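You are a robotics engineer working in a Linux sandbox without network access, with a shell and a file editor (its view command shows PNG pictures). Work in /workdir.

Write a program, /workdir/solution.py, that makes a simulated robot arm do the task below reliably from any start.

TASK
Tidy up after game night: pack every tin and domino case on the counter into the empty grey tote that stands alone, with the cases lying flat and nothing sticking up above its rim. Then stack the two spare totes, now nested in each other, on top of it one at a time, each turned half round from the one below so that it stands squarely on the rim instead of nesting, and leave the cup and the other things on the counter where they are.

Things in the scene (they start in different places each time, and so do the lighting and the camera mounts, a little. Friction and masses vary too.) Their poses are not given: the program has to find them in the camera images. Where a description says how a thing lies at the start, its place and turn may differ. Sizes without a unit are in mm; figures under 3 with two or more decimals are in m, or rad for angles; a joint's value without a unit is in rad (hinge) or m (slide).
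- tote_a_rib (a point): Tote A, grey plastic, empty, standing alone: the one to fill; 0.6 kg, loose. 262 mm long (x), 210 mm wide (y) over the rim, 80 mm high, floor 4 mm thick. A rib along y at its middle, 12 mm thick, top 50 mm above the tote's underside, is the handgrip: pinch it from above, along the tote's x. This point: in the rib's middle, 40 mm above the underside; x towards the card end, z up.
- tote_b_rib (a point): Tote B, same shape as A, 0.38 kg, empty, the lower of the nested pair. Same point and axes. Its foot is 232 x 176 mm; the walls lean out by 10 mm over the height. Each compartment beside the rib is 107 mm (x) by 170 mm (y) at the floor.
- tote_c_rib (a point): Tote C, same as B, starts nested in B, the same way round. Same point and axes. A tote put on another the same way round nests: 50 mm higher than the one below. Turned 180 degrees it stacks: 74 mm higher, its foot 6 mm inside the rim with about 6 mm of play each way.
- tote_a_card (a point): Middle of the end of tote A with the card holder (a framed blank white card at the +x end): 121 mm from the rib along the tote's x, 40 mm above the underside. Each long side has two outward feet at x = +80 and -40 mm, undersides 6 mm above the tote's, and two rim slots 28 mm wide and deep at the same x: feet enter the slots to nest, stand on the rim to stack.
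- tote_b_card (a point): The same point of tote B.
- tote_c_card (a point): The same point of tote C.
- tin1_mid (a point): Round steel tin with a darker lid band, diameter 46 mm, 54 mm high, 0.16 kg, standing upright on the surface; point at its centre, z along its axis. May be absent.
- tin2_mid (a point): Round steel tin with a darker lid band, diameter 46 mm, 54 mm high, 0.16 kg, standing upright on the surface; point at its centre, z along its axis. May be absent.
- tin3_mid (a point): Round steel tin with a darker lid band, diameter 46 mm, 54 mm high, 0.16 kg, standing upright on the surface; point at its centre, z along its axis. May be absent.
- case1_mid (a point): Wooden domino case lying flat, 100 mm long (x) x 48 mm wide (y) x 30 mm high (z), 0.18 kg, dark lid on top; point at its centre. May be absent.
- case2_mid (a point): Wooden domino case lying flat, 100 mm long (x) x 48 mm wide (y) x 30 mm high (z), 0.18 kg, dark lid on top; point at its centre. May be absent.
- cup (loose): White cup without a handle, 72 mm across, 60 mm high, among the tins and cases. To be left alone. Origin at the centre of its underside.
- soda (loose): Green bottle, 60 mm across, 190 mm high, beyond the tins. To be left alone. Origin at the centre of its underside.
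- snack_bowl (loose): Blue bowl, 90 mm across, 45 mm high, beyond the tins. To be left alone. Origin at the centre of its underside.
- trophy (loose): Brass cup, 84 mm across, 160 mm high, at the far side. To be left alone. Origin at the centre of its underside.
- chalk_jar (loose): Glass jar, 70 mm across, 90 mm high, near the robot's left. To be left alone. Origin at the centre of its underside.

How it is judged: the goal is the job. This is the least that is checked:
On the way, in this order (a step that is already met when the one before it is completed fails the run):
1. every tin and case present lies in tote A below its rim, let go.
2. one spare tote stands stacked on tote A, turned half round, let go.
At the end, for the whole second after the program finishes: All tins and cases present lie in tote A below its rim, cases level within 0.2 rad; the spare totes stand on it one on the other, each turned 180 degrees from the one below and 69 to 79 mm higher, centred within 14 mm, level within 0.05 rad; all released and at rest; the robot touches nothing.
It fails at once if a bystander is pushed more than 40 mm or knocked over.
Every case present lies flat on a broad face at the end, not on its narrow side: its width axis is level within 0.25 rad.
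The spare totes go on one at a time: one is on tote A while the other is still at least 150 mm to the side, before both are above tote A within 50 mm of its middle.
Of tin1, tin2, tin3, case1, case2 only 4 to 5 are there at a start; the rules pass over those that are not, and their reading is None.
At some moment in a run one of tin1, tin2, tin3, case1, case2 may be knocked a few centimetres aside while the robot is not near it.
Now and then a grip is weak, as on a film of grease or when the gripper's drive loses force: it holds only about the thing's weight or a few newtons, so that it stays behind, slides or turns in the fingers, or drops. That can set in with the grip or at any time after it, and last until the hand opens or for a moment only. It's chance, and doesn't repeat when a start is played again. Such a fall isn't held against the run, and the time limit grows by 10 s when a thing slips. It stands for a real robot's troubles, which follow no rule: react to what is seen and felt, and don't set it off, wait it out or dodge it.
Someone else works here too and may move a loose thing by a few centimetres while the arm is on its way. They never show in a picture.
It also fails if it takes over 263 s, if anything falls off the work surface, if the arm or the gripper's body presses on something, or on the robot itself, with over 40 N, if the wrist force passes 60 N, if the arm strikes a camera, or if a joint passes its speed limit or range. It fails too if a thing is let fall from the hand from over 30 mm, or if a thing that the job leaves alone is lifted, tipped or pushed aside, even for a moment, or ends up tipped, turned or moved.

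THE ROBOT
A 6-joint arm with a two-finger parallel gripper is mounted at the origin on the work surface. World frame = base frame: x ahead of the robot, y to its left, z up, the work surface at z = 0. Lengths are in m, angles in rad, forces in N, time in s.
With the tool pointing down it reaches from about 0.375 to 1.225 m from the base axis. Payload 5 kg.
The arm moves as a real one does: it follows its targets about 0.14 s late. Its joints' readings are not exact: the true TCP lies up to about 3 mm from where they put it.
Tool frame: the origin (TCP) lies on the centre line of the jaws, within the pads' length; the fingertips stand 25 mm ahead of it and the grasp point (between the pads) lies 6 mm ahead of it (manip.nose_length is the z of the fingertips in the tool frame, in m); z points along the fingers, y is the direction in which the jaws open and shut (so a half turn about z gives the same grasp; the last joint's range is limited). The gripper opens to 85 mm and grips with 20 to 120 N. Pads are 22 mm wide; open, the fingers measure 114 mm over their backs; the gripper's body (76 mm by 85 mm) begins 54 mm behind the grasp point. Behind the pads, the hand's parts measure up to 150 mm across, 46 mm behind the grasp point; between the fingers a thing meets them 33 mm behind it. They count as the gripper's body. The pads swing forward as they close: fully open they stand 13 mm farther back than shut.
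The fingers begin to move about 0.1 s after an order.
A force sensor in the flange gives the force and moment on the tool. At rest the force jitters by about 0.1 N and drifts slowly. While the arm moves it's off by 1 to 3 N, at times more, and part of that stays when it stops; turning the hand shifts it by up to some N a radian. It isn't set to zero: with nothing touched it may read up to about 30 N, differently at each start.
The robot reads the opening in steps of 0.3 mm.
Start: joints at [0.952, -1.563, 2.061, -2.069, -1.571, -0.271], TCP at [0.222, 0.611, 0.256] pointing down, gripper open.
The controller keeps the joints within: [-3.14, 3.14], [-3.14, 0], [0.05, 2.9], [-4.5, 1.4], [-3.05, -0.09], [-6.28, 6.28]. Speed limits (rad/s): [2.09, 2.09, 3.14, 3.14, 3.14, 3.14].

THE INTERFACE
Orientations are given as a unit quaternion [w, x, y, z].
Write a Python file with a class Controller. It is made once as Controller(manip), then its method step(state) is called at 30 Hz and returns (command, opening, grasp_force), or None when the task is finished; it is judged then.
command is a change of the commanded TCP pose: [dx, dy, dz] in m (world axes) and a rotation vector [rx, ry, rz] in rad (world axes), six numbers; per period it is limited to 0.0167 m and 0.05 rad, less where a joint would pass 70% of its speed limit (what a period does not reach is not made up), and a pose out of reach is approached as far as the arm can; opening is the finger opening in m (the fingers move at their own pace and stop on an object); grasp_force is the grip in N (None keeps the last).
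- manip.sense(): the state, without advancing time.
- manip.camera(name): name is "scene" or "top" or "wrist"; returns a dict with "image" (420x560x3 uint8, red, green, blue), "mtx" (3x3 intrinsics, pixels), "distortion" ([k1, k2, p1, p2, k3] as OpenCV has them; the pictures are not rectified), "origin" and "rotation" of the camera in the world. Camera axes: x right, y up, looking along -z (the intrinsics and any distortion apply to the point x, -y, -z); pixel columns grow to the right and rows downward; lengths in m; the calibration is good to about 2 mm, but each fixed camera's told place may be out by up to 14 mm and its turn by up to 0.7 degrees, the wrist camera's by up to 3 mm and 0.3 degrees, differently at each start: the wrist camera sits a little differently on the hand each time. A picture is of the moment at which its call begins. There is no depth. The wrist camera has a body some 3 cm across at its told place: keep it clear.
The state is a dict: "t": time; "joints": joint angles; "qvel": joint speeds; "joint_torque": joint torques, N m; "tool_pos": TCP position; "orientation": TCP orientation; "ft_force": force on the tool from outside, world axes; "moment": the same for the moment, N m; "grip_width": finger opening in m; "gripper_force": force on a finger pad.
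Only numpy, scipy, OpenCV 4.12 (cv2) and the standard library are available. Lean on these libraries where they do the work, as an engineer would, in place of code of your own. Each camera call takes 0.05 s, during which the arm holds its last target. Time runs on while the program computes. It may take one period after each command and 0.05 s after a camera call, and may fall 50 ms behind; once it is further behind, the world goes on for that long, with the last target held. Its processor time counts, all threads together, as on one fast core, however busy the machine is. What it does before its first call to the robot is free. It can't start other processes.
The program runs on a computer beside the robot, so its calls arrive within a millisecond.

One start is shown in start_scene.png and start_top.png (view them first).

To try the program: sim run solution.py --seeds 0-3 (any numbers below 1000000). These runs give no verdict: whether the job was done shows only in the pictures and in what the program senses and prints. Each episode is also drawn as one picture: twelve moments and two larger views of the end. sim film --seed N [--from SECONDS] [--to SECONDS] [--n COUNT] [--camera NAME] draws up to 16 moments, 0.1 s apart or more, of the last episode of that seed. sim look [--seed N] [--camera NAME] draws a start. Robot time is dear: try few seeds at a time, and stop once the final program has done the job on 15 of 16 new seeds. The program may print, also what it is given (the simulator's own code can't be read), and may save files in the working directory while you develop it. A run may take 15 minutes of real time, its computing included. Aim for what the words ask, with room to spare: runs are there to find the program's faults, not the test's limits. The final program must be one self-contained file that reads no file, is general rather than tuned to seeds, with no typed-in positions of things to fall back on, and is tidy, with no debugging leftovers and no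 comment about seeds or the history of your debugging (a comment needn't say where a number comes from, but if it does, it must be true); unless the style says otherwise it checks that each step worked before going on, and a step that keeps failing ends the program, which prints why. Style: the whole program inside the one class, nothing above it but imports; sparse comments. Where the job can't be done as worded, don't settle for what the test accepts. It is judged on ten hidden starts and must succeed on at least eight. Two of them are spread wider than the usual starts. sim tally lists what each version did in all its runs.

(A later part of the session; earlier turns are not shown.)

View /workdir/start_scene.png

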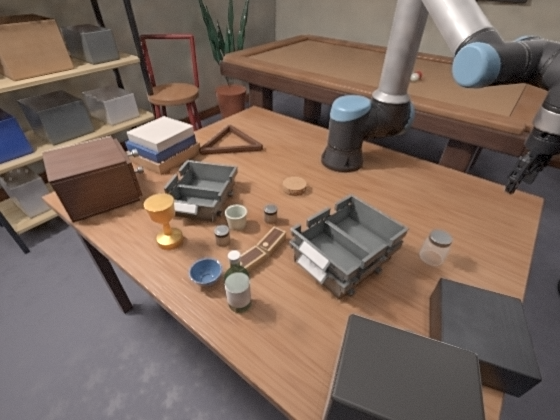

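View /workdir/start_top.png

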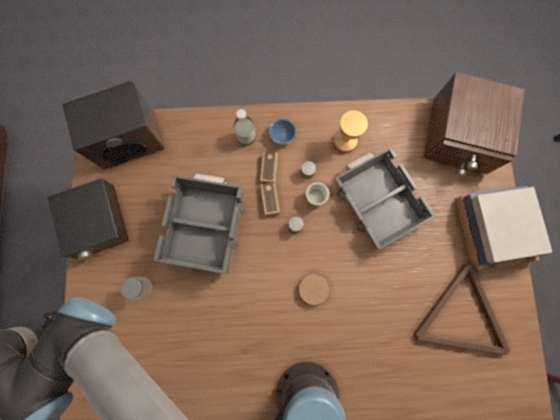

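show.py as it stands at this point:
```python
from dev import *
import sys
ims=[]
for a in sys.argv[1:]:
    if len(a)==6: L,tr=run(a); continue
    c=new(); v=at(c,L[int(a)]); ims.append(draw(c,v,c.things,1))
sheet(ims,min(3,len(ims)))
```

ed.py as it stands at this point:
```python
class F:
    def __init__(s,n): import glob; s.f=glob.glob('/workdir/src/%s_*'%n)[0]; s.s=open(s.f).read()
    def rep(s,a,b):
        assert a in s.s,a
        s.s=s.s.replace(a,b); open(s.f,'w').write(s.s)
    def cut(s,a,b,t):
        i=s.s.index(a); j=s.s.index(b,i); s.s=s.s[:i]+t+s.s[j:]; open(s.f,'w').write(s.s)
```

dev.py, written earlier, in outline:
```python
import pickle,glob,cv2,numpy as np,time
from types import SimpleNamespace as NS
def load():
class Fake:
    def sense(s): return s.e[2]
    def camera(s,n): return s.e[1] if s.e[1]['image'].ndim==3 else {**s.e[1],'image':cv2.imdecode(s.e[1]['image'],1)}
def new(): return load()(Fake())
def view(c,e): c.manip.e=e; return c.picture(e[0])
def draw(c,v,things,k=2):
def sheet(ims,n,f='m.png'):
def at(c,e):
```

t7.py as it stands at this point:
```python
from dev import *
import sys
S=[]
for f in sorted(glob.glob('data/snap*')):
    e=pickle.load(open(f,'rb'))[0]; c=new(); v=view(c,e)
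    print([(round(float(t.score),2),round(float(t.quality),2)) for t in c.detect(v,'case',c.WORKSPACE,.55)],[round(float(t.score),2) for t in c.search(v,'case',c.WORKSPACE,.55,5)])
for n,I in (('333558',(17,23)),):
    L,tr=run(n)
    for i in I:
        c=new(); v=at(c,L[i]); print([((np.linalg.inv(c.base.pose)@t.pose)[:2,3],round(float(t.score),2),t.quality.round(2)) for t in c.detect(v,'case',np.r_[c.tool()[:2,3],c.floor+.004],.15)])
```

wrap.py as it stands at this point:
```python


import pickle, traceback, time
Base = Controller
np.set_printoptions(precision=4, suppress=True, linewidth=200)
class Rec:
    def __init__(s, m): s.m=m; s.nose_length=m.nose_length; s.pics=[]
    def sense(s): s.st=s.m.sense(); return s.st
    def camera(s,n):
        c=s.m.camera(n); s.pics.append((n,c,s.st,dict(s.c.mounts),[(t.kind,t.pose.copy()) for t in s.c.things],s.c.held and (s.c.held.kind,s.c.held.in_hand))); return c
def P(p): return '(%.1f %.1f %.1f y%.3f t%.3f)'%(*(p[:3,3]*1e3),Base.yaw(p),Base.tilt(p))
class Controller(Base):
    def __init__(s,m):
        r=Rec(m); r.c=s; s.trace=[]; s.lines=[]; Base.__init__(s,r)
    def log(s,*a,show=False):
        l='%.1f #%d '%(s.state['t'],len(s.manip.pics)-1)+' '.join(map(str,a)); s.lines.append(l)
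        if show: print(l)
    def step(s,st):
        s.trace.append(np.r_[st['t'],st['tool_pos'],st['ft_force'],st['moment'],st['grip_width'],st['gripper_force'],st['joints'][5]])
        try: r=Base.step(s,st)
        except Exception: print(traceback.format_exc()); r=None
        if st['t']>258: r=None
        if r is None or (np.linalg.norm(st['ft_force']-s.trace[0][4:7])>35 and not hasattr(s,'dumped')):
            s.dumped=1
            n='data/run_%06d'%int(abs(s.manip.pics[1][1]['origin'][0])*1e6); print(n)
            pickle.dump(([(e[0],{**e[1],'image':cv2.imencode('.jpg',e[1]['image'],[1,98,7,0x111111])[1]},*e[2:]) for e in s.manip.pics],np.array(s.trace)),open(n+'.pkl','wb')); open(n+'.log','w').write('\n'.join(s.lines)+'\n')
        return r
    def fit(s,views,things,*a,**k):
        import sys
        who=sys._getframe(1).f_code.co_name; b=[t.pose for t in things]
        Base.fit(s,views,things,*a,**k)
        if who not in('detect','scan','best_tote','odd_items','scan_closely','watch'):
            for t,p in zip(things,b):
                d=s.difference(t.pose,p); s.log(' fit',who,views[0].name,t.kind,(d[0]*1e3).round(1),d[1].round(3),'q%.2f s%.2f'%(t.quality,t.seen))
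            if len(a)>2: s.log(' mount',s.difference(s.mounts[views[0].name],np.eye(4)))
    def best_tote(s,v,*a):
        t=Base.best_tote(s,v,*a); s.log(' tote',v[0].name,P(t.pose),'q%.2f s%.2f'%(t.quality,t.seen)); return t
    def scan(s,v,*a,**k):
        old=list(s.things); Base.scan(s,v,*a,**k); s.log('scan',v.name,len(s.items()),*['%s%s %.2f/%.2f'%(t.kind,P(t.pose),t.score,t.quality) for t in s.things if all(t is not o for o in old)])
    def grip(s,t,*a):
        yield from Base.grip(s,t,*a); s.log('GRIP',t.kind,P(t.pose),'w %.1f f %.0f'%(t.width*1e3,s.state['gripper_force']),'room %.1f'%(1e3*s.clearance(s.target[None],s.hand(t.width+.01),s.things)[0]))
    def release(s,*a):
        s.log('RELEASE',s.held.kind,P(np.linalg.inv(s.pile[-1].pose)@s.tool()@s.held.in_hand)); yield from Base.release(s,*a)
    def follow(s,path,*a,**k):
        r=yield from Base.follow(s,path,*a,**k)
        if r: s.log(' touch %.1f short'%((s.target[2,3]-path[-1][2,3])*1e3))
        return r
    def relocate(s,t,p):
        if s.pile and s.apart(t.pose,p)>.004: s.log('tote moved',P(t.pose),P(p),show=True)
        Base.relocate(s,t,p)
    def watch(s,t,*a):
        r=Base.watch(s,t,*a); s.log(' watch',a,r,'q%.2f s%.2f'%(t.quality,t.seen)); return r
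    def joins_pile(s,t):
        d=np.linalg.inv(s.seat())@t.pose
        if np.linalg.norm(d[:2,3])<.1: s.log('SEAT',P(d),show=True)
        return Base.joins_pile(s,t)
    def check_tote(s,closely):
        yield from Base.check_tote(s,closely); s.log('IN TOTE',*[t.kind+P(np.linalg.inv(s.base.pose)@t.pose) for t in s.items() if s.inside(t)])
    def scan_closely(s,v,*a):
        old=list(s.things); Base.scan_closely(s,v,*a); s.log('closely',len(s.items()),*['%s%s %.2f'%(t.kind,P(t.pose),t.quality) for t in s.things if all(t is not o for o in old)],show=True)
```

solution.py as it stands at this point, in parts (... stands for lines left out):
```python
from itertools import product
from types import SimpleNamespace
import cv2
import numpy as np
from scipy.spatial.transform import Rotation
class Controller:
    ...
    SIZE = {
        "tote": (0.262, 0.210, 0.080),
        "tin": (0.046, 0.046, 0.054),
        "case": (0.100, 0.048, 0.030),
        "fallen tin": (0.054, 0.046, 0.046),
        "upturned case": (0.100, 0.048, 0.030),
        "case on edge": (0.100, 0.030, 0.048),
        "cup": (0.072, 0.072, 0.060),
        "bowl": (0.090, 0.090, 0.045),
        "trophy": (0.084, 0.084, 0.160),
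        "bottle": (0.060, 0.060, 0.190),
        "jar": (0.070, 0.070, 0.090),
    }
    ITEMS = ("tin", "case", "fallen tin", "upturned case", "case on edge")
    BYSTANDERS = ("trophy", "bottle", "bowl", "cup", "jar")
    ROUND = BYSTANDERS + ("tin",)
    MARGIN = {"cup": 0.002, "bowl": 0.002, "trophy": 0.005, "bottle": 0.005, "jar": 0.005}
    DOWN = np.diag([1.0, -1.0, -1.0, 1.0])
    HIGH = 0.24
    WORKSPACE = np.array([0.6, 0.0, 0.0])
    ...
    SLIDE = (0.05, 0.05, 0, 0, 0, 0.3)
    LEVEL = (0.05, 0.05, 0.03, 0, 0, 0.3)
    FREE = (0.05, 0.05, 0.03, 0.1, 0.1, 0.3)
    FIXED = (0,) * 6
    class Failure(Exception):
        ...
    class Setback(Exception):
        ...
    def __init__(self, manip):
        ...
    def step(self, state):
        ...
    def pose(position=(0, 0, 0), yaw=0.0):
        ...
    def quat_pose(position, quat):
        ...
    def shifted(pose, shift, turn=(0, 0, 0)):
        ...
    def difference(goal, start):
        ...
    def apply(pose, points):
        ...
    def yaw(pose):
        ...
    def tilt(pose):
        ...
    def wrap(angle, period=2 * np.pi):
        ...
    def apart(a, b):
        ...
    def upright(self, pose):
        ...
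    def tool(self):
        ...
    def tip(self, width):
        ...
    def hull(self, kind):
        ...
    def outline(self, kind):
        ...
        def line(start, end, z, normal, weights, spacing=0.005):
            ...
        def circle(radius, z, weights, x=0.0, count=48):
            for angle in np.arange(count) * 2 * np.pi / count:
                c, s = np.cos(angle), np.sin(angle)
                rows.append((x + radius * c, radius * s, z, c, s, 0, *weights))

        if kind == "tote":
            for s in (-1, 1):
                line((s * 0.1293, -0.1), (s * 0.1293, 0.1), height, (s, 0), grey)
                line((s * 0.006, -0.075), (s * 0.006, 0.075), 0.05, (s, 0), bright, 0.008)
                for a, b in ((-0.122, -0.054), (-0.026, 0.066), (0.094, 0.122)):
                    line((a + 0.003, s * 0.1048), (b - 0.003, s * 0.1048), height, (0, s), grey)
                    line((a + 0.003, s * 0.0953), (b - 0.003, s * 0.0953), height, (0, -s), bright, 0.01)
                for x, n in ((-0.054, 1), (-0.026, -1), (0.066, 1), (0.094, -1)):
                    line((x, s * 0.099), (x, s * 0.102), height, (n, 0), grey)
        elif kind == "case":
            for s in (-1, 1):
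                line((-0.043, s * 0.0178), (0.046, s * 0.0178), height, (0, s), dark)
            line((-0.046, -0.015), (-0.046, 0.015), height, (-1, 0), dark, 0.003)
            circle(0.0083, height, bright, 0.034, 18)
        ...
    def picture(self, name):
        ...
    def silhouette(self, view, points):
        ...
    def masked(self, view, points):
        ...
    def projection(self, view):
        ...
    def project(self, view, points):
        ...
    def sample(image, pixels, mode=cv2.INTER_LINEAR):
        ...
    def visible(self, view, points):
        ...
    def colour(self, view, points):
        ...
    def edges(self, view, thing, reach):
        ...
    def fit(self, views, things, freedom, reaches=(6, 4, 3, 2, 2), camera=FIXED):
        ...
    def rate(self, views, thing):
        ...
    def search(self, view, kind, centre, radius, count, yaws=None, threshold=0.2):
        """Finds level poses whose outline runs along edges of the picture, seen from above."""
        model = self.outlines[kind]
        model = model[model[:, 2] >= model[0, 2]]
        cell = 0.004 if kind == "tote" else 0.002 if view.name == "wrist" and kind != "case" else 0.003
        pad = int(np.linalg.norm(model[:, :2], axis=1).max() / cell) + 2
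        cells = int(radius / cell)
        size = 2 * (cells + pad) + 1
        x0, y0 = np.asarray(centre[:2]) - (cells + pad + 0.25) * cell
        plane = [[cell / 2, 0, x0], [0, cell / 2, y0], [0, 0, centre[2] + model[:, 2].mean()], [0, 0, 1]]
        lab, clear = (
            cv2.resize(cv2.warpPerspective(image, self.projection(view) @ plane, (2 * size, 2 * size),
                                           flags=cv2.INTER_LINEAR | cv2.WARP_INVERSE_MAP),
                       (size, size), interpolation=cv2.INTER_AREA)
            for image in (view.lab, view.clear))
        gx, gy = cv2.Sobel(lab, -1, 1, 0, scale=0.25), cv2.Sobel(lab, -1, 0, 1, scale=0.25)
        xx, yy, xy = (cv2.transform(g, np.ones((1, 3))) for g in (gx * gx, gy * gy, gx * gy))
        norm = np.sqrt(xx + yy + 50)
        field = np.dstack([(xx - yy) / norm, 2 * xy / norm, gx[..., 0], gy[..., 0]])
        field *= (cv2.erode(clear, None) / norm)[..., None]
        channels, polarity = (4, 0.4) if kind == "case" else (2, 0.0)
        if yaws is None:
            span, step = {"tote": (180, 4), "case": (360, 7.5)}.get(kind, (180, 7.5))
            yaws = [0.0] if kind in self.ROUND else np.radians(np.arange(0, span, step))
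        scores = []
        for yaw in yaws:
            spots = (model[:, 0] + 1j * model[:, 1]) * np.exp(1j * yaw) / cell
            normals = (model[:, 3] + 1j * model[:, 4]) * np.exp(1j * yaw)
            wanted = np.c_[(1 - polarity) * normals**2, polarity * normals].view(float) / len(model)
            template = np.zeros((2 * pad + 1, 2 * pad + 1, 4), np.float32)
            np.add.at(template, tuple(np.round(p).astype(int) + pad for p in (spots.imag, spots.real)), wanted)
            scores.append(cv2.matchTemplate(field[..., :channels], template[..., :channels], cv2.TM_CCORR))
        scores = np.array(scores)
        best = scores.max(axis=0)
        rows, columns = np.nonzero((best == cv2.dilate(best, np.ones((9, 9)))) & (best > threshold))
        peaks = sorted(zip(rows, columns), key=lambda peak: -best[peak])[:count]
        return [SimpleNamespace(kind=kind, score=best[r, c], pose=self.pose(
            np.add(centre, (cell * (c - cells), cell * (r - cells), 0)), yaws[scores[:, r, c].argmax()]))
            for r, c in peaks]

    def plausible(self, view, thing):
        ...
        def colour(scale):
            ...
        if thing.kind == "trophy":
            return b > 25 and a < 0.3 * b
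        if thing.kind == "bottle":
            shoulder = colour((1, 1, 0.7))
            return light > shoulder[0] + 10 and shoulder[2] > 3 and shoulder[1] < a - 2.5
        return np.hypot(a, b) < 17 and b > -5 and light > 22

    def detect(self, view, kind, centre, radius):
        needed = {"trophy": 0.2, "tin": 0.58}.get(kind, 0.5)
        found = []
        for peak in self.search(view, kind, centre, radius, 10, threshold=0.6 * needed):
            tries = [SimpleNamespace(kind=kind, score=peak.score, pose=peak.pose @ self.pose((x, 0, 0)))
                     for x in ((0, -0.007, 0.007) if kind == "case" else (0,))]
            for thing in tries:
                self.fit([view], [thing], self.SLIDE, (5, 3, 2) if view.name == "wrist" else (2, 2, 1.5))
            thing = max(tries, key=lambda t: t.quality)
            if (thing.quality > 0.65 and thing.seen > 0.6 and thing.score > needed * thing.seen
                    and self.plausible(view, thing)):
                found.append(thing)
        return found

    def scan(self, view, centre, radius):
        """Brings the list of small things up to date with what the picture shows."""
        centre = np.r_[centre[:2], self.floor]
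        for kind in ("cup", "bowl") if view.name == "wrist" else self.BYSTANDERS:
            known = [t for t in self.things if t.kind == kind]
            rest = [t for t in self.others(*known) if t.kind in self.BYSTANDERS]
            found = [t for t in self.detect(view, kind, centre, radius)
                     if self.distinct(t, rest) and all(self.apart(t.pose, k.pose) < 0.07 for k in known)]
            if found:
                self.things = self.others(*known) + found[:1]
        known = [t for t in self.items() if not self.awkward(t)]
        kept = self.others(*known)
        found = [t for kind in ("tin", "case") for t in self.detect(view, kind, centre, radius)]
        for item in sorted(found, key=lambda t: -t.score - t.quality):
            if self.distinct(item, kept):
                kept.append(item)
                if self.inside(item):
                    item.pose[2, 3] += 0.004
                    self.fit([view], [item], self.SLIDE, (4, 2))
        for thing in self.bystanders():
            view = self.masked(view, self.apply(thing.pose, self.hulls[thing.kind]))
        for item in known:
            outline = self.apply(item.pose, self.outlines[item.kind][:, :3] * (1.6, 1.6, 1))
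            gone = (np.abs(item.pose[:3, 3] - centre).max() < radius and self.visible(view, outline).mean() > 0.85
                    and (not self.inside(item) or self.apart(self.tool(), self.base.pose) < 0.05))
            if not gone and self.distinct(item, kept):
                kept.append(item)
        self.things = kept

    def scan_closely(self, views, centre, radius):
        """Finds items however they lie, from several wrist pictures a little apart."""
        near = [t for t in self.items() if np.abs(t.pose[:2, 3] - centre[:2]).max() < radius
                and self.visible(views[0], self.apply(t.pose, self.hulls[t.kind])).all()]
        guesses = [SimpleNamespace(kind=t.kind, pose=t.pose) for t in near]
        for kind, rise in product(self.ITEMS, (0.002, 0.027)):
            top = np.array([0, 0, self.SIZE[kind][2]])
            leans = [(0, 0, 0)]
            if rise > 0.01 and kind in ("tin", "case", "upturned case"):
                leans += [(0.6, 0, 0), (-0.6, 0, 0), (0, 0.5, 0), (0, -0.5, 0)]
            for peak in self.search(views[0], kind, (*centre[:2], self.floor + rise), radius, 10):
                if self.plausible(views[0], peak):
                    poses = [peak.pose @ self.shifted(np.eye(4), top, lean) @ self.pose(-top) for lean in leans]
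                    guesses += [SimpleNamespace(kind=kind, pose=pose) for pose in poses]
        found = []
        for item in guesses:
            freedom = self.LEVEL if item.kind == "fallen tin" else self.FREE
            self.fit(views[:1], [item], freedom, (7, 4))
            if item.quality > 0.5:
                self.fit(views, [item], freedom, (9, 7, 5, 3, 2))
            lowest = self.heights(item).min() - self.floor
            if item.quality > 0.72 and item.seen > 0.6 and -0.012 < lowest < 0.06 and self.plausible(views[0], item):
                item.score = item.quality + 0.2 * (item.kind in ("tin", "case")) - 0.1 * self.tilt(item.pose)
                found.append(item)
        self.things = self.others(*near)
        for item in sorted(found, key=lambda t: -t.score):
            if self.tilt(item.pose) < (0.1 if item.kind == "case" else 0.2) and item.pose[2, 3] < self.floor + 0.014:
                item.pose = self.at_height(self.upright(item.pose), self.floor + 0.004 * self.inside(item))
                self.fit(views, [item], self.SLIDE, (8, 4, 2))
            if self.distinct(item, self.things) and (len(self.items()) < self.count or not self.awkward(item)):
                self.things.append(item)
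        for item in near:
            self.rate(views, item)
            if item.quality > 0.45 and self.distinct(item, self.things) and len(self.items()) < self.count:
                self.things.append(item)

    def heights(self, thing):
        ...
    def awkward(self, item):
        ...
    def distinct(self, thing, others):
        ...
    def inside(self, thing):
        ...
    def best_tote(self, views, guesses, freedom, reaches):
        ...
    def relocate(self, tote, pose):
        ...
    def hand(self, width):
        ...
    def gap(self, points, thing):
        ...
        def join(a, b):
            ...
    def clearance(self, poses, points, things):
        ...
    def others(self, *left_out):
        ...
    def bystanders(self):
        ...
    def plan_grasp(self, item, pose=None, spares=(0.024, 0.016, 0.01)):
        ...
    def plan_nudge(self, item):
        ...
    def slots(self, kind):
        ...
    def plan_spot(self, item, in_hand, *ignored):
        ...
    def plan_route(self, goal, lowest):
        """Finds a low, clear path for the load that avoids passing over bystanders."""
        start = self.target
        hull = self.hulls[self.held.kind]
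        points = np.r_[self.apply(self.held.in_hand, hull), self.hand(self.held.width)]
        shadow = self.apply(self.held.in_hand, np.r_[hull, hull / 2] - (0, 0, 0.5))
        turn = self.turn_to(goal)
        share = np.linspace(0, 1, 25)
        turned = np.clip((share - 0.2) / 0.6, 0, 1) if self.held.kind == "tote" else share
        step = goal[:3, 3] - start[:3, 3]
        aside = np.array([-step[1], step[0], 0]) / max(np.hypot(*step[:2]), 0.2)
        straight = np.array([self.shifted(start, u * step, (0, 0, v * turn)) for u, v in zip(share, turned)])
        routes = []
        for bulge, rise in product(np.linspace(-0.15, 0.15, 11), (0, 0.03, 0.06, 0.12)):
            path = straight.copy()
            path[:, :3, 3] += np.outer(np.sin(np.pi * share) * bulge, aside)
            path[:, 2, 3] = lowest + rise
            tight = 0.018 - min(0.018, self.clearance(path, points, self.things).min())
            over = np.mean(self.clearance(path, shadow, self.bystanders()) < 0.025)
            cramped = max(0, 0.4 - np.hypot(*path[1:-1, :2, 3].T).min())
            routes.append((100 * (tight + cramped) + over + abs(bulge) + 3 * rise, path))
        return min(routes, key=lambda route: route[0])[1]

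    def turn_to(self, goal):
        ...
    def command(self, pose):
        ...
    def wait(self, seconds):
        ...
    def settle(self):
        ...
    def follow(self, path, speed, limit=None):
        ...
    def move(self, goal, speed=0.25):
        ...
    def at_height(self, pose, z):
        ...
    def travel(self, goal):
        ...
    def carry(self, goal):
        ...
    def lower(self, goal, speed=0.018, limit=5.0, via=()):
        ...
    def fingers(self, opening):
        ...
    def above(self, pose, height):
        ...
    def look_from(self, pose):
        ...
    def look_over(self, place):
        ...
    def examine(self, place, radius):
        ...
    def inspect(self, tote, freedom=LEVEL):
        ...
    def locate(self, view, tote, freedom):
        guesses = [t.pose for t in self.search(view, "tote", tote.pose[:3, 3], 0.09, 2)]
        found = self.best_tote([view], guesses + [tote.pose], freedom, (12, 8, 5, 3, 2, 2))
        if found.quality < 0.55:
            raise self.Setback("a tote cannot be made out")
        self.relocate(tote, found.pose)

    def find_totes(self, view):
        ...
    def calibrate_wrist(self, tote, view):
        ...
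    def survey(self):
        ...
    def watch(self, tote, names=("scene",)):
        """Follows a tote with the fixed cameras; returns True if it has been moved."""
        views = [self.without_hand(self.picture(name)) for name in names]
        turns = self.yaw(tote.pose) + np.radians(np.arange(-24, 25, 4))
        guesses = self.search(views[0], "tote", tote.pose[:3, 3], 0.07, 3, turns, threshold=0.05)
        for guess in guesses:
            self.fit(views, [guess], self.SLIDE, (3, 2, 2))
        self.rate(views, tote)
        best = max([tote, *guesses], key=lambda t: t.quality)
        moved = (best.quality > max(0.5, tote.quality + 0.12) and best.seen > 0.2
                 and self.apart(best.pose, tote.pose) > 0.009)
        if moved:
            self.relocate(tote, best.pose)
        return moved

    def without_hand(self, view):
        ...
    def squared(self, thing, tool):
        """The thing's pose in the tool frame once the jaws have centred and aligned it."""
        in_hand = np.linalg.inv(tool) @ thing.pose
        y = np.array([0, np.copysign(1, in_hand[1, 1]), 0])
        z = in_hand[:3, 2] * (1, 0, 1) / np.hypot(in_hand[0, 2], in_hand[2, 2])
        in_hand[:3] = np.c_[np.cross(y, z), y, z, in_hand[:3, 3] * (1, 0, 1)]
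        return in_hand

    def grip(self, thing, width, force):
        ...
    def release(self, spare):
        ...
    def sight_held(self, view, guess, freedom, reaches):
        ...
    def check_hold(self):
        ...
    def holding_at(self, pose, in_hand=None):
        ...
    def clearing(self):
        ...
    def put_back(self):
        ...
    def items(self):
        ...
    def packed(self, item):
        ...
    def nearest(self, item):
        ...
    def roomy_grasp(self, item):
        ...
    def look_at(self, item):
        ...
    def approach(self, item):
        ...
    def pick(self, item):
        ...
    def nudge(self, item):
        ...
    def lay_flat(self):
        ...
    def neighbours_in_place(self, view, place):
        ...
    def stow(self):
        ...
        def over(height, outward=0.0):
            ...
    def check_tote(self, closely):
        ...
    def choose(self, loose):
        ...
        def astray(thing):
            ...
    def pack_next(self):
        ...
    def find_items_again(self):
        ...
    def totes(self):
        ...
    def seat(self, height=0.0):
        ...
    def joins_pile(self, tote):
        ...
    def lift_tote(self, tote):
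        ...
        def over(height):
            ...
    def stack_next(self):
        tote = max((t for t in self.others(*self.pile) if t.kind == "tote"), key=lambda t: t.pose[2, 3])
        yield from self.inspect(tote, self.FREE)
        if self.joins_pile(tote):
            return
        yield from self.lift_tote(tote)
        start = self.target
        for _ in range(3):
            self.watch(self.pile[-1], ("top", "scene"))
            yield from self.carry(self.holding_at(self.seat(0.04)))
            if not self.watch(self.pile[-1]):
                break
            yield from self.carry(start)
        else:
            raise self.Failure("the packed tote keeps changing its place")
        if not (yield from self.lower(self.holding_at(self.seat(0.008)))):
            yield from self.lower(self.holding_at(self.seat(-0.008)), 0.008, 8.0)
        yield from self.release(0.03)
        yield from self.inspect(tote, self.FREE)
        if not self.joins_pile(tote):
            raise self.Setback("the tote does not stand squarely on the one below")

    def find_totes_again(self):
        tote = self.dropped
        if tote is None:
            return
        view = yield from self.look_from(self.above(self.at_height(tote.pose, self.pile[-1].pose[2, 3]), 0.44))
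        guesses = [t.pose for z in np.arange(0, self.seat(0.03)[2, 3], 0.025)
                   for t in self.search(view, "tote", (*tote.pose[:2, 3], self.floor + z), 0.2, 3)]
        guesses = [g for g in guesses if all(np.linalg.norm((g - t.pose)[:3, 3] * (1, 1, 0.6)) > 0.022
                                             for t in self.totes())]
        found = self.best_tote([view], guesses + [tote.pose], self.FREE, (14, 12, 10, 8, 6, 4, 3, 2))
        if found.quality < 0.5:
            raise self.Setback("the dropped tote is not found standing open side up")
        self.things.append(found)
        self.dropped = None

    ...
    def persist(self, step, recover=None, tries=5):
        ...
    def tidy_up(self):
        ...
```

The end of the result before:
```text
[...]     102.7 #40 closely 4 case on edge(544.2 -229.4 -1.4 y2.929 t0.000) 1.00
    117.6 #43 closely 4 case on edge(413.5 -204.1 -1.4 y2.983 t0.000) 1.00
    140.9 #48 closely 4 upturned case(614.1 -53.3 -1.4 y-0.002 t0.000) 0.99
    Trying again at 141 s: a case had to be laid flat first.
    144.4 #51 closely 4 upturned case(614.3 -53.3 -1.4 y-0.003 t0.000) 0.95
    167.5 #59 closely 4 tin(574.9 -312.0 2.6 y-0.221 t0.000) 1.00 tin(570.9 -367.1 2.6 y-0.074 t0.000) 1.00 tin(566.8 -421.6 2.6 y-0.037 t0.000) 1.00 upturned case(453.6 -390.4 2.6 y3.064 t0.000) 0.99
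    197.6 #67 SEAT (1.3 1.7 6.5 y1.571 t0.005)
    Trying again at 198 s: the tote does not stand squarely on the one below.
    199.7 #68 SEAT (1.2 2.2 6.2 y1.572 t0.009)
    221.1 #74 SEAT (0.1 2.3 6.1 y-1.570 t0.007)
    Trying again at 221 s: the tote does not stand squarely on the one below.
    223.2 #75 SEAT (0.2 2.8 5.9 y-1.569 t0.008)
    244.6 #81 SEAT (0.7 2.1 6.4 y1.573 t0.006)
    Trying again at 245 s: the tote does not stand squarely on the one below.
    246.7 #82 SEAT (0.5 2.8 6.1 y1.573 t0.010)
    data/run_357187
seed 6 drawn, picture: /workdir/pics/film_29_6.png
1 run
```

```bash
cd /workdir; head -12 data/run_357776.log | cut -c1-200; grep -v "tote top" data/run_338977.log | cut -c1-260 | sed -n '10,200p'; grep -A8 -B4 "tote moved" data/run_326204.log | cut -c1-200;  python3 show.py 357776 1 5 326204 45 338977 16 17 31 49 50 61
```

View /workdir/m.png

```text
0.1 #1  tote top (601.3 -249.9 67.2 y3.075 t0.000) q0.85 s1.00
0.1 #1  tote top (538.2 327.3 14.1 y-0.275 t0.000) q0.90 s1.00
0.1 #1  tote top (625.0 498.2 4.7 y-2.848 t0.000) q0.26 s1.00
0.1 #1  tote top (518.3 342.4 108.6 y1.302 t0.000) q0.47 s1.00
0.1 #1  tote top (579.6 -249.7 63.5 y3.075 t0.000) q0.47 s1.00
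0.1 #1  tote top (624.7 450.4 87.1 y-1.307 t0.000) q0.17 s1.00
4.0 #2  tote wrist (594.1 -262.2 48.3 y3.082 t0.000) q0.88 s0.98
8.1 #4  fit calibrate_wrist wrist tote [-1.4  0.7 -0.1] [ 0.  0. -0.] q0.83 s0.84
8.1 #4  mount (array([-0.001 , -0.0004, -0.    ]), array([ 0.0006, -0.0011, -0.0002]))
10.5 #5  tote wrist (532.3 309.3 18.3 y-0.270 t0.000) q0.50 s0.86
13.7 #7  tote top (601.4 -250.3 66.2 y3.074 t0.000) q0.87 s1.00
13.7 #7  tote top (538.1 327.1 14.7 y-0.274 t0.000) q0.88 s1.00
13.8 #7  mount (array([ 0.0064, -0.0008, -0.0016]), array([-0.0007,  0.0019, -0.0084]))
13.8 #7 scan top 4 trophy(782.6 -191.5 -0.8 y-0.000 t0.000) 0.65/1.00 bottle(800.2 135.5 -0.8 y-0.000 t0.000) 0.85/0.92 bowl(771.5 18.9 -0.8 y-0.000 t0.000) 0.77/0.90 cup(700.5 99.6 -0.8 y-0.000 t0.000) 0.87/1.00 jar(381.6 512.0 -0.8 y0.000 t0.000) 0.77/1.00 t
17.9 #8 scan wrist 5 tin(447.5 -97.7 -0.8 y0.000 t0.000) 0.93/1.00 tin(530.9 33.8 -0.8 y0.000 t0.000) 0.92/1.00 tin(665.1 -30.5 -0.8 y0.000 t0.000) 0.92/1.00 case(562.8 -40.8 -0.8 y0.299 t0.000) 0.57/1.00 case(553.1 94.5 -0.8 y0.203 t0.000) 0.54/1.00
19.8 #9 scan wrist 5 tin(531.6 34.2 -0.8 y-0.000 t0.000) 0.93/1.00 tin(666.0 -30.2 -0.8 y-0.000 t0.000) 0.72/1.00 case(553.5 94.7 -0.8 y0.204 t0.000) 0.56/0.98 case(563.4 -40.5 -0.8 y0.302 t0.000) 0.53/0.88
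21.2 #10  watch () False q0.81 s1.00
21.2 #11 scan wrist 5 case(553.0 95.1 -0.8 y0.201 t0.000) 0.58/1.00
24.8 #11 GRIP case (553.0 95.1 -0.8 y0.201 t0.000) w 47.1 f 42 room 16.1
24.8 #12  fit sight_held wrist case [1.3 0.2 1.5] [ 0.011 -0.02  -0.004] q1.00 s0.53
26.3 #13  fit sight_held wrist case [-0.  -0.1 -0.2] [-0.001 -0.001 -0.   ] q1.00 s0.53
29.1 #14  watch () False q0.78 s0.70
29.1 #15  fit sight_held wrist case [ 0.4  0.3 -0.7] [ 0.009 -0.002 -0.   ] q1.00 s0.53
29.1 #15  fit stow wrist tote [0.2 1.2 0. ] [ 0.     0.    -0.004] q0.80 s0.27
34.6 #15  touch 5.0 short
34.6 #15 RELEASE case (60.3 -31.8 4.0 y3.142 t0.001)
38.7 #16  tote wrist (538.1 337.1 -0.9 y-0.321 t0.000) q0.84 s0.99
38.7 #16 scan wrist 4
41.7 #19 closely 4
41.7 #19 IN TOTE
43.5 #20  tote wrist (538.1 337.2 -0.8 y-0.321 t0.000) q0.85 s0.99
43.5 #20 scan wrist 5 case(585.4 287.1 3.2 y2.811 t0.000) 0.50/1.00
43.5 #20 IN TOTE case(60.8 -32.6 4.0 y3.133 t0.000)
45.6 #21 scan wrist 5 tin(447.5 -97.1 -0.8 y-0.000 t0.000) 0.96/1.00 tin(531.0 34.3 -0.8 y-0.000 t0.000) 0.93/1.00 tin(665.0 -29.5 -0.8 y0.000 t0.000) 0.93/1.00 case(563.0 -40.1 -0.8 y0.298 t0.000) 0.51/0.98
47.0 #22 scan wrist 5 tin(531.2 35.1 -0.8 y0.000 t0.000) 0.94/0.94
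51.2 #22 GRIP tin (531.2 35.1 -0.8 y0.000 t0.000) w 45.1 f 41 room 25.6
51.2 #23  fit sight_held wrist tin [ 0.3 -0.7  0. ] [ 0.    -0.     0.006] q0.89 s0.38
54.1 #24 scan wrist 5 tin(665.8 -30.5 -0.8 y-0.000 t0.000) 0.95/1.00 tin(532.3 33.4 -0.8 y-0.000 t0.000) 0.92/1.00 tin(448.1 -97.7 -0.8 y-0.000 t0.000) 0.92/1.00 case(563.1 -40.9 -0.8 y0.298 t0.000) 0.60/1.00
55.8 #25 scan wrist 5 tin(532.0 33.6 -0.8 y0.000 t0.000) 0.93/1.00 tin(665.8 -30.3 -0.8 y-0.000 t0.000) 0.93/1.00 case(576.8 -36.0 -0.8 y-2.845 t0.000) 0.56/0.65
57.4 #26 scan wrist 5 tin(666.3 -29.7 -0.8 y0.000 t0.000) 0.91/1.00 case(583.4 -33.5 -0.8 y-2.847 t0.000) 0.42/0.78
61.6 #26 GRIP tin (666.3 -29.7 -0.8 y0.000 t0.000) w 45.1 f 41 room 20.3
61.6 #27  fit sight_held wrist tin [ 0.8 -0.2  0. ] [ 0.     0.    -0.006] q1.00 s0.42
63.1 #28  fit sight_held wrist tin [0.  0.  0.3] [0. 0. 0.] q1.00 s0.42
65.6 #29  watch () False q0.87 s0.90
65.7 #30  fit sight_held wrist tin [0.  0.  0.4] [0. 0. 0.] q1.00 s0.42
65.7 #30  fit stow wrist tote [-2. -2.  0.] [0. 0. 0.] q0.72 s0.32
70.9 #30  touch 5.4 short
70.9 #30 RELEASE tin (-54.8 -54.9 4.2 y-1.571 t0.001)
74.2 #31  tote wrist (537.8 336.8 -0.5 y-0.322 t0.000) q0.89 s0.99
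74.2 #31 scan wrist 4 tin(467.8 299.5 3.2 y-0.000 t0.000) 0.94/1.00
77.2 #34 closely 4 tin(467.8 299.7 3.2 y0.095 t0.000) 1.00
77.2 #34 IN TOTE tin(-54.7 -57.3 3.8 y0.417 t0.000)
79.1 #35  tote wrist (537.8 336.9 -0.8 y-0.321 t0.000) q0.88 s0.99
79.1 #35 scan wrist 4 tin(467.9 299.4 3.2 y0.000 t0.000) 0.95/1.00
82.1 #38 closely 4 tin(467.8 299.8 3.2 y0.076 t0.000) 1.00
82.1 #38 IN TOTE tin(-54.7 -57.3 4.0 y0.397 t0.000)
85.5 #41 closely 4
90.8 #44 closely 4 tin(531.5 33.8 -0.8 y-0.168 t0.000) 1.00 case(562.9 -40.2 -0.8 y0.297 t0.000) 1.00
94.2 #45 scan wrist 4 cup(698.8 101.4 -0.8 y-0.000 t0.000) 0.54/0.97 tin(531.1 33.9 -0.8 y-0.000 t0.000) 0.93/1.00 case(562.6 -39.8 -0.8 y0.296 t0.000) 0.64/1.00
95.8 #46  watch () False q0.98 s0.52
95.9 #47 scan wrist 4 tin(531.2 34.8 -0.8 y-0.000 t0.000) 0.67/0.97 case(562.7 -38.8 -0.8 y0.296 t0.000) 0.59/1.00
99.5 #47 GRIP case (562.7 -38.8 -0.8 y0.296 t0.000) w 47.1 f 42 room 13.6
99.5 #48  fit sight_held wrist case [-0.4  0.7 -0.2] [0.005 0.024 0.002] q1.00 s0.92
101.0 #49  fit sight_held wrist case [-0.   0.3 -0.1] [ 0.009 -0.001  0.   ] q1.00 s0.92
103.2 #50  watch () False q0.82 s0.77
103.2 #51  fit sight_held wrist case [ 0.2  0.3 -0.1] [ 0.009 -0.002  0.   ] q1.00 s0.92
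103.2 #51  fit stow wrist tote [-0.6  1.2  0. ] [ 0.     0.    -0.001] q0.84 s0.19
106.3 #51  touch 26.0 short
107.3 #51  touch 26.1 short
116.3 #51  touch 4.8 short
117.3 #51  touch 4.9 short
117.3 #51 RELEASE case (144.2 -349.6 -0.0 y0.619 t0.001)
121.2 #52 scan wrist 4 cup(698.7 100.3 -0.8 y-0.000 t0.000) 0.88/0.98 bowl(771.9 20.7 -0.8 y-0.000 t0.000) 0.59/1.00 tin(531.1 33.1 -0.8 y0.000 t0.000) 0.93/1.00 tin(446.9 -97.5 -0.8 y0.000 t0.000) 0.90/1.00 case(562.8 -40.2 -0.8 y0.298 t0.000) 0.63/1.00
123.5 #53  tote wrist (537.8 336.9 -0.8 y-0.321 t0.000) q0.90 s0.99
123.5 #53 scan wrist 5 tin(467.8 299.5 3.2 y0.000 t0.000) 0.94/1.00 case(577.3 290.0 3.2 y-0.333 t0.000) 0.51/0.70
123.5 #53 IN TOTE tin(-54.6 -57.6 4.0 y0.321 t0.000) case(52.2 -32.0 4.0 y-0.011 t0.000)
125.8 #54 scan wrist 5 cup(698.9 101.3 -0.8 y0.000 t0.000) 0.53/0.97 tin(531.2 34.0 -0.8 y0.000 t0.000) 0.93/1.00 case(563.0 -39.7 -0.8 y0.298 t0.000) 0.63/1.00
127.4 #55  watch () False q0.97 s0.52
127.4 #56 scan wrist 5 tin(531.2 34.8 -0.8 y0.000 t0.000) 0.67/0.94 case(563.1 -38.7 -0.8 y0.297 t0.000) 0.59/1.00
131.1 #56 GRIP case (563.1 -38.7 -0.8 y0.297 t0.000) w 47.1 f 42 room 13.8
131.1 #57  fit sight_held wrist case [-0.4  0.9 -0.2] [0.012 0.02  0.001] q1.00 s0.92
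132.5 #58  fit sight_held wrist case [ 0.   0.2 -0.1] [ 0.004 -0.001  0.   ] q1.00 s0.92
135.0 #59  watch () False q0.77 s0.62
135.1 #60  fit sight_held wrist case [ 0.1  0.2 -0.1] [0.005 0.001 0.   ] q1.00 s0.92
135.1 #60  fit stow wrist tote [-0.2  0.6  0. ] [0. 0. 0.] q1.00 s0.20
135.1 #60  fit neighbours_in_place wrist case [ 1.  -0.6  0. ] [ 0.     0.    -0.015] q0.80 s0.84
140.5 #60  touch 4.5 short
140.5 #60 RELEASE case (60.2 34.2 3.5 y-0.000 t0.001)
144.8 #61  tote wrist (538.0 337.2 -0.8 y-0.318 t0.000) q0.92 s0.99
144.8 #61 scan wrist 4 tin(468.2 299.5 3.2 y-0.000 t0.000) 0.95/1.00 case(606.8 350.5 3.2 y-0.313 t0.000) 0.55/1.00
147.9 #64 closely 4 tin(468.1 299.8 3.2 y0.089 t0.000) 1.00 case(606.9 350.6 3.2 y-0.314 t0.000) 1.00
147.9 #64 IN TOTE tin(-54.7 -57.4 4.0 y0.407 t0.000) case(61.3 34.3 4.0 y0.003 t0.000)
113.9 #41  fit lift_tote wrist tote [-0.6 -0.  -0.6] [ 0.     0.    -0.001] q0.95 s0.32
113.9 #42  watch () False q0.93 s0.81
118.2 #42 GRIP tote (502.1 294.5 44.7 y-2.149 t0.000) w 11.0 f 78 room 131.1
120.8 #44  watch (('top', 'scene'),) False q0.89 s1.00
124.5 #45 tote moved (472.0 -323.5 -4.7 y-0.583 t0.000) (480.5 -319.4 -4.7 y-0.531 t0.000)
124.5 #45  watch () True q0.52 s0.39
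128.2 #47  watch (('top', 'scene'),) False q0.44 s1.00
131.8 #48  watch () False q0.59 s0.38
134.8 #48  touch 13.3 short
135.9 #48  touch 13.2 short
135.9 #48 RELEASE tote (0.5 0.3 79.1 y-3.142 t0.001)
140.7 #49  tote wrist (479.0 -320.3 75.4 y-2.103 t0.010) q0.84 s0.82
140.7 #49 SEAT (0.8 1.6 6.0 y1.569 t0.010)
```

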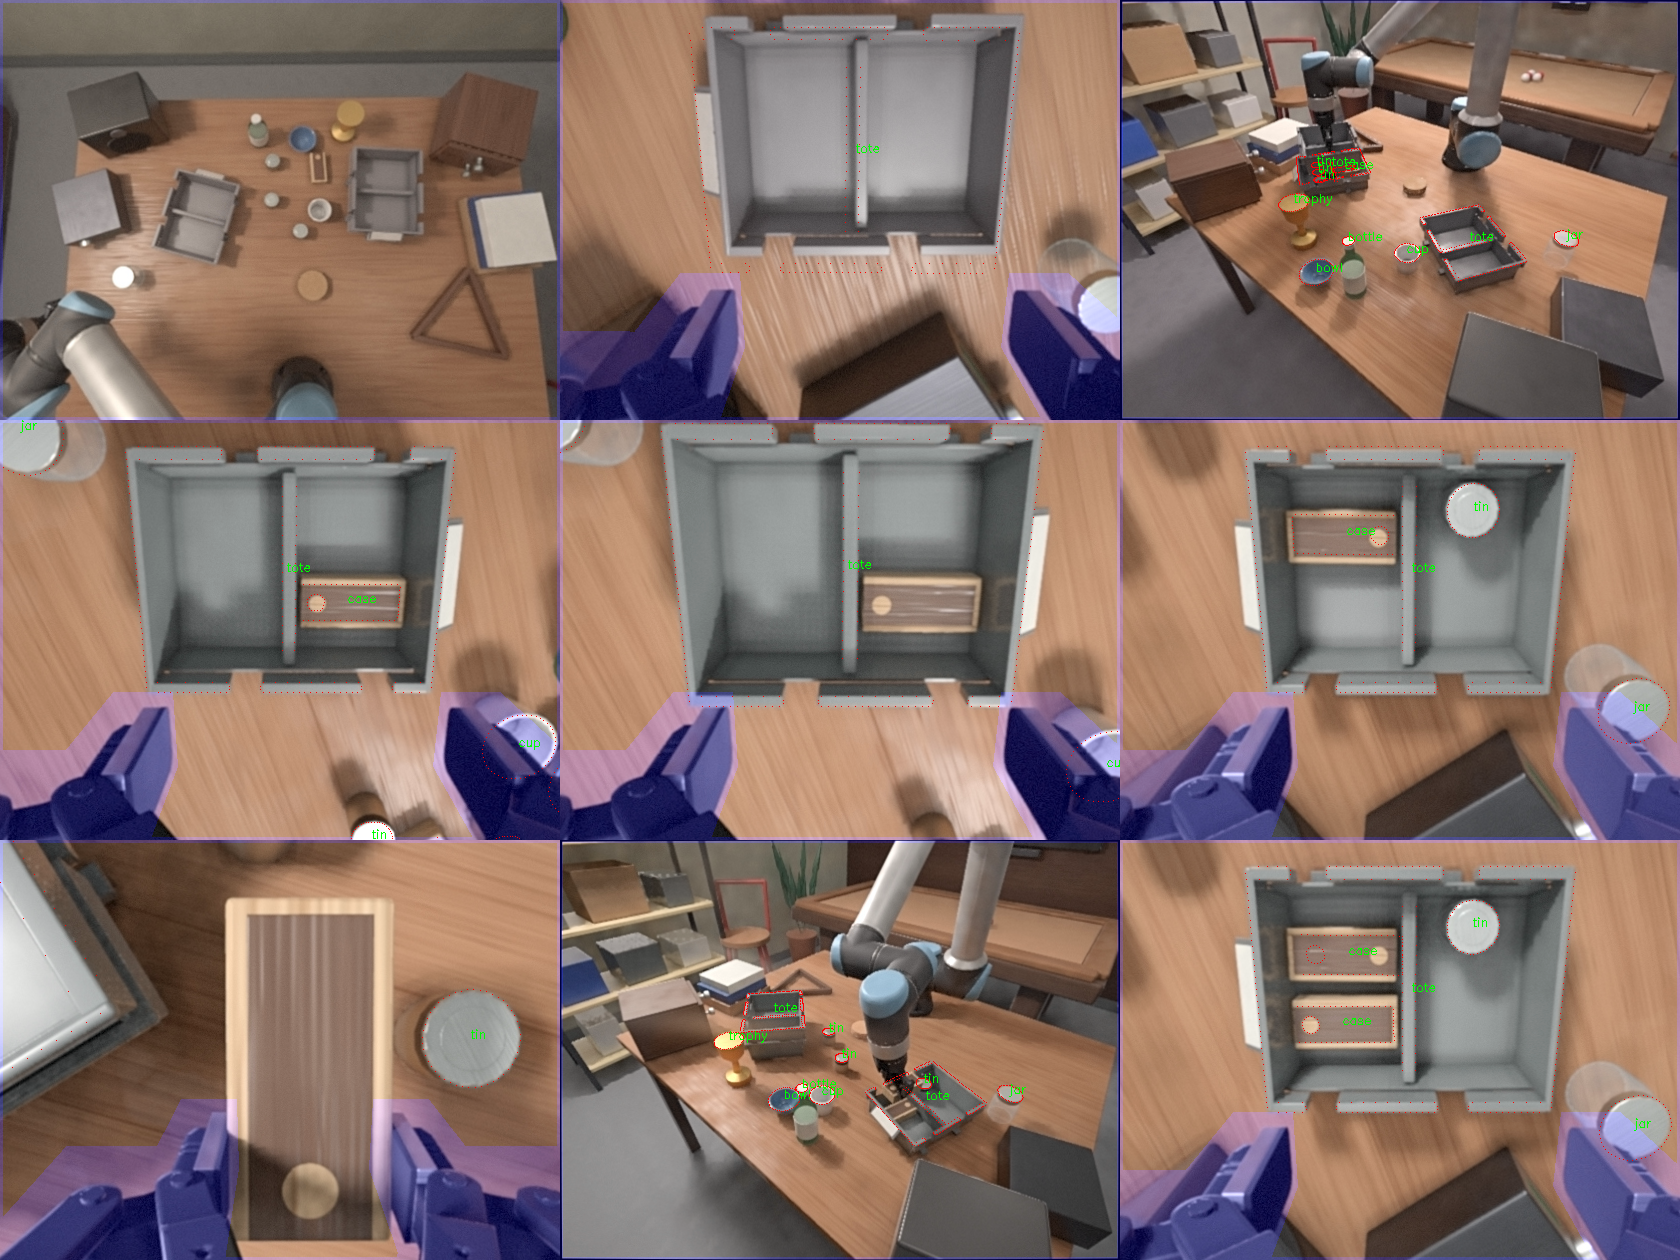

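```bash
cd /workdir; python3 - <<'E'
from ed import F
f=F('b')
f.cut("        gx, gy = cv2.Sobel","        if yaws is None",'''        spots, normals = (model[:, 0] + 1j * model[:, 1]), (model[:, 3] + 1j * model[:, 4])
        if kind == "case":
            field = np.tanh((lab[..., 0] - cv2.GaussianBlur(lab[..., 0], None, 0.009 / cell)) / 4)[..., None]
            ring = np.exp(1j * np.arange(12) * np.pi / 6)
            lengthwise = np.linspace(-0.04, 0.046, 12)
            pale = np.r_[lengthwise + 0.021j, lengthwise - 0.021j, 0.034 + 0.002 * ring, 0.034 + 0.004 * ring]
            dark = np.r_[lengthwise + 0.013j, lengthwise - 0.013j, 0.034 + 0.013 * ring, np.linspace(-0.04, 0.02, 12)]
            spots, shades = np.r_[pale, dark], np.repeat([[1], [-1]], len(pale), axis=0)
        else:
            gx, gy = cv2.Sobel(lab, -1, 1, 0, scale=0.25), cv2.Sobel(lab, -1, 0, 1, scale=0.25)
            xx, yy, xy = (cv2.transform(g, np.ones((1, 3))) for g in (gx * gx, gy * gy, gx * gy))
            field = np.dstack([xx - yy, 2 * xy]) / (xx + yy + 50)[..., None]
        field *= cv2.erode(clear, None)[..., None]
''')
f.cut("            spots = (model[:, 0] + 1j * model[:, 1]) * np.exp","        scores = np.array",'''            turn = np.exp(1j * yaw)
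            wanted = shades if kind == "case" else ((normals * turn) ** 2)[:, None].view(float)
            index = np.round(spots * turn / cell) + pad * (1 + 1j)
            template = np.zeros((2 * pad + 1, 2 * pad + 1, field.shape[2]), np.float32)
            np.add.at(template, (index.imag.astype(int), index.real.astype(int)), wanted / len(spots))
            scores.append(cv2.matchTemplate(field, template, cv2.TM_CCORR))
''')
f.rep("Finds level poses whose outline runs along edges of the picture, seen from above.","Finds level poses that match the picture as seen from straight above: a case by\n        its pattern of pale and dark wood, anything else by the direction of its edges.")
f.rep('0.002 if view.name == "wrist" and kind != "case" else','0.002 if view.name == "wrist" else')
f.rep("line((-0.046, -0.015), (-0.046, 0.015)","line((-0.0457, -0.015), (-0.0457, 0.015)"); f.rep("bright, 0.034, 18","bright, 0.0336, 18")
f.cut("    def detect","    def scan(",'''    def detect(self, view, kind, centre, radius):
        needed = {"trophy": 0.2, "tin": 0.58}.get(kind, 0.5)
        found = []
        for thing in self.search(view, kind, centre, radius, 10, threshold=0.6 * needed):
            self.fit([view], [thing], self.SLIDE, (6, 3, 2) if view.name == "wrist" else (2, 2, 1.5))
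            if (thing.quality > (0.82 if kind == "case" else 0.65) and thing.seen > 0.6
                    and thing.score > needed * thing.seen and self.plausible(view, thing)):
                found.append(thing)
        return found

''')
f.rep('''            gone = (np''','''            self.rate([view], item)
            gone = (item.quality < 0.7 and np''')
f.rep("centre).max() < radius and self.visible(view, outline)","centre).max() < radius\n                    and self.visible(view, outline)")
f.rep("if item.quality > 0.72 and item.seen > 0.6 and -0.012 < lowest < 0.06 and self.plausible(views[0], item):",'''if (item.quality > (0.82 if item.kind == "case" else 0.72) and item.seen > 0.6
                    and -0.012 < lowest < 0.06 and self.plausible(views[0], item)):''')
f.rep("                if self.plausible(views[0], peak):",'''                if peak.score > 0.45 if kind == "case" else self.plausible(views[0], peak):''')
f=F('d')
f.cut('''        guesses = [t.pose for t in self.search(view, "tote", tote''',"        if found.quality",'''        for rises in ((0,), (0, -0.012, 0.012, -0.025, 0.025)):
            guesses = [t.pose for z in rises for t in self.search(view, "tote", tote.pose[:3, 3] + (0, 0, z), 0.09, 2)]
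            found = self.best_tote([view], guesses + [tote.pose], freedom, (12, 8, 5, 3, 2, 2))
            if found.quality > 0.78:
                break
''')
f.rep("self.apart(best.pose, tote.pose) > 0.009)","(len(views) > 1 or self.apart(best.pose, tote.pose) > 0.009))")
f=F('e')
f.cut("        y = np.array([0, np.copysign","        return in_hand",'''        z = in_hand[:3, 2] * (1, 0, 1) / np.hypot(in_hand[0, 2], in_hand[2, 2])
        pinched = np.array([0, np.copysign(1, in_hand[1, 0 if thing.kind == "tote" else 1]), 0])
        y = np.cross(z, pinched) if thing.kind == "tote" else pinched
        in_hand[:3] = np.c_[np.cross(y, z), y, z, in_hand[:3, 3] * (1, 0, 1)]
''')
f.cut("        start = self.target\n        for _ in range(3):","        if not (yield from self.lower(self.holding_at(self.seat",'''        start, below = self.target, self.pile[-1]
        self.watch(below, ("top", "scene"))
        believed = below.pose
        yield from self.carry(self.holding_at(self.seat(0.04)))
        if self.watch(below):
            # The load hides most of the pile, so back off to measure it properly.
            self.relocate(below, believed)
            yield from self.carry(start)
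            self.watch(below, ("top", "scene"))
            yield from self.carry(self.holding_at(self.seat(0.04)))
''')
E
cat > replay.py <<'E'
from dev import *
import sys
from multiprocessing import Pool
def go(f):
    L,_=pickle.load(open(f,'rb')); out=[]; S=[]; c=new()
    for i,e in enumerate(L):
        if e[0]!='wrist' or i<8 or e[5]: continue
        v=at(c,e); ctr=np.r_[c.tool()[:2,3],c.floor+.002]
        D=c.detect(v,'case',ctr,.2); K=[]
        for t in sorted(D,key=lambda t:-t.score-t.quality):
            if c.distinct(t,K+c.totes()): K.append(t)
        S+=[(t.score,t.quality) for t in K if t.seen>.95]
        known=[t for t in c.things if t.kind=='case']
        for t in known:
            if c.apart(t.pose,c.tool())<.18 and c.visible(v,c.apply(t.pose,c.hulls['case'])).all() and not any(c.apart(t.pose,k.pose)<.03 for k in K) and (not c.inside(t) or (c.apart(c.tool(),c.base.pose)<.06 and sum(map(c.inside,c.totes()))==1)): out.append(('miss',i))
        for k in K:
            if not any(c.apart(t.pose,k.pose)<.004 for t in known): out.append(('new',i,round(float(k.score),2),round(float(k.quality),2),round(float(k.seen),2)))
    return f,np.min(S,0) if S else 0,out
if __name__=='__main__':
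    for r in Pool(4).map(go,[f for f in glob.glob('data/run_*.pkl') if '314236' not in f]): print(*r)
E
python3 t7.py; python3 replay.py; python3 - <<'E'
from dev import *
L,_=run('357776'); c=new(); v=at(c,L[5]); c.pile=[]; c.locate(v,c.base,c.LEVEL); print(c.base.pose[:3,3])
E
```

```text
[(0.88, 1.0), (0.88, 1.0)] [0.88, 0.88, 0.7, 0.66, 0.63]
[(0.91, 1.0), (0.84, 1.0)] [0.91, 0.84, 0.59, 0.56, 0.56]
[(0.8, 1.0)] [0.8, 0.62, 0.61, 0.54, 0.51]
[(0.95, 1.0), (0.86, 1.0)] [0.95, 0.86, 0.77, 0.71, 0.58]
[(0.83, 1.0), (0.81, 1.0)] [0.83, 0.81, 0.61, 0.6, 0.6]
[(0.88, 1.0)] [0.88, 0.57, 0.55, 0.55, 0.54]
[(0.9, 1.0)] [0.9, 0.58, 0.58, 0.57, 0.57]
[(0.87, 1.0)] [0.87, 0.57, 0.56, 0.56, 0.53]
[(0.9, 1.0)] [0.9, 0.63, 0.58, 0.56, 0.54]
[(0.89, 1.0)] [0.89, 0.56, 0.56, 0.55, 0.54]
[(0.88, 1.0)] [0.88, 0.68, 0.51, 0.5, 0.49]
[(0.89, 1.0), (0.87, 1.0)] [0.89, 0.87, 0.57, 0.55, 0.5]
[(array([ 0.2944, -0.369 ]), 0.83, np.float64(0.98))]
[(array([ 0.0666, -0.0524]), 0.93, np.float64(1.0)), (array([0.0602, 0.0349]), 0.86, np.float64(1.0))]
data/run_337893.pkl [0.8062 1.    ] [('new', 25, 0.9, 1.0, 1.0), ('miss', 56), ('miss', 56)]
data/run_361018.pkl [0.845 1.   ] [('miss', 45), ('miss', 45)]
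data/run_357187.pkl [0.8615 1.    ] []
data/run_333558.pkl [0.8265 0.9844] [('new', 17, 0.83, 1.0, 1.0), ('new', 23, 0.93, 1.0, 1.0), ('miss', 46)]
data/run_357776.pkl [0.7669 0.8254] [('new', 15, 0.77, 0.83, 0.98)]
data/run_338977.pkl [0.6251 0.875 ] [('new', 8, 0.84, 1.0, 1.0), ('new', 17, 0.75, 0.97, 1.0), ('new', 18, 0.77, 1.0, 1.0), ('new', 19, 0.77, 1.0, 1.0), ('new', 20, 0.78, 1.0, 1.0), ('new', 26, 0.59, 1.0, 0.61), ('new', 32, 0.73, 1.0, 1.0), ('new', 33, 0.74, 1.0, 1.0), ('new', 34, 0.73, 0.98, 1.0), ('new', 35, 0.73, 1.0, 1.0), ('new', 36, 0.73, 1.0, 1.0), ('new', 37, 0.77, 0.98, 1.0), ('new', 38, 0.73, 1.0, 1.0), ('new', 39, 0.71, 1.0, 1.0), ('new', 42, 0.88, 1.0, 1.0), ('new', 43, 0.86, 1.0, 1.0), ('new', 44, 0.87, 1.0, 1.0), ('new', 53, 0.72, 1.0, 1.0), ('new', 61, 0.7, 1.0, 1.0), ('new', 62, 0.72, 1.0, 1.0), ('new', 63, 0.76, 0.98, 1.0), ('new', 64, 0.72, 0.98, 1.0)]
data/run_326204.pkl [0.8538 1.    ] [('new', 22, 0.85, 1.0, 1.0), ('new', 30, 0.87, 1.0, 1.0), ('new', 38, 0.87, 1.0, 1.0), ('miss', 49), ('miss', 50), ('miss', 51), ('miss', 56), ('miss', 57), ('miss', 58), ('miss', 63), ('miss', 64), ('miss', 65), ('miss', 67), ('miss', 68), ('miss', 69), ('miss', 74)]
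data/run_353585.pkl [0.855 1.   ] [('new', 23, 0.9, 1.0, 1.0), ('miss', 46), ('miss', 47), ('miss', 48), ('miss', 53), ('miss', 54), ('miss', 55), ('miss', 60), ('miss', 61), ('miss', 62), ('miss', 67), ('miss', 68), ('miss', 69), ('miss', 74)]
data/run_inj001.pkl [0.7903 1.    ] [('new', 8, 0.94, 1.0, 1.0), ('new', 8, 0.89, 1.0, 1.0)]
data/run_339035.pkl [0.8972 1.    ] [('miss', 22), ('new', 22, 0.92, 1.0, 1.0), ('miss', 45)]
data/run_355381.pkl [0.8205 1.    ] [('miss', 8), ('new', 8, 0.86, 1.0, 1.0), ('new', 16, 0.88, 1.0, 1.0), ('new', 17, 0.89, 1.0, 1.0), ('new', 18, 0.85, 1.0, 1.0), ('miss', 58)]
[ 0.5268  0.3199 -0.0031]
```

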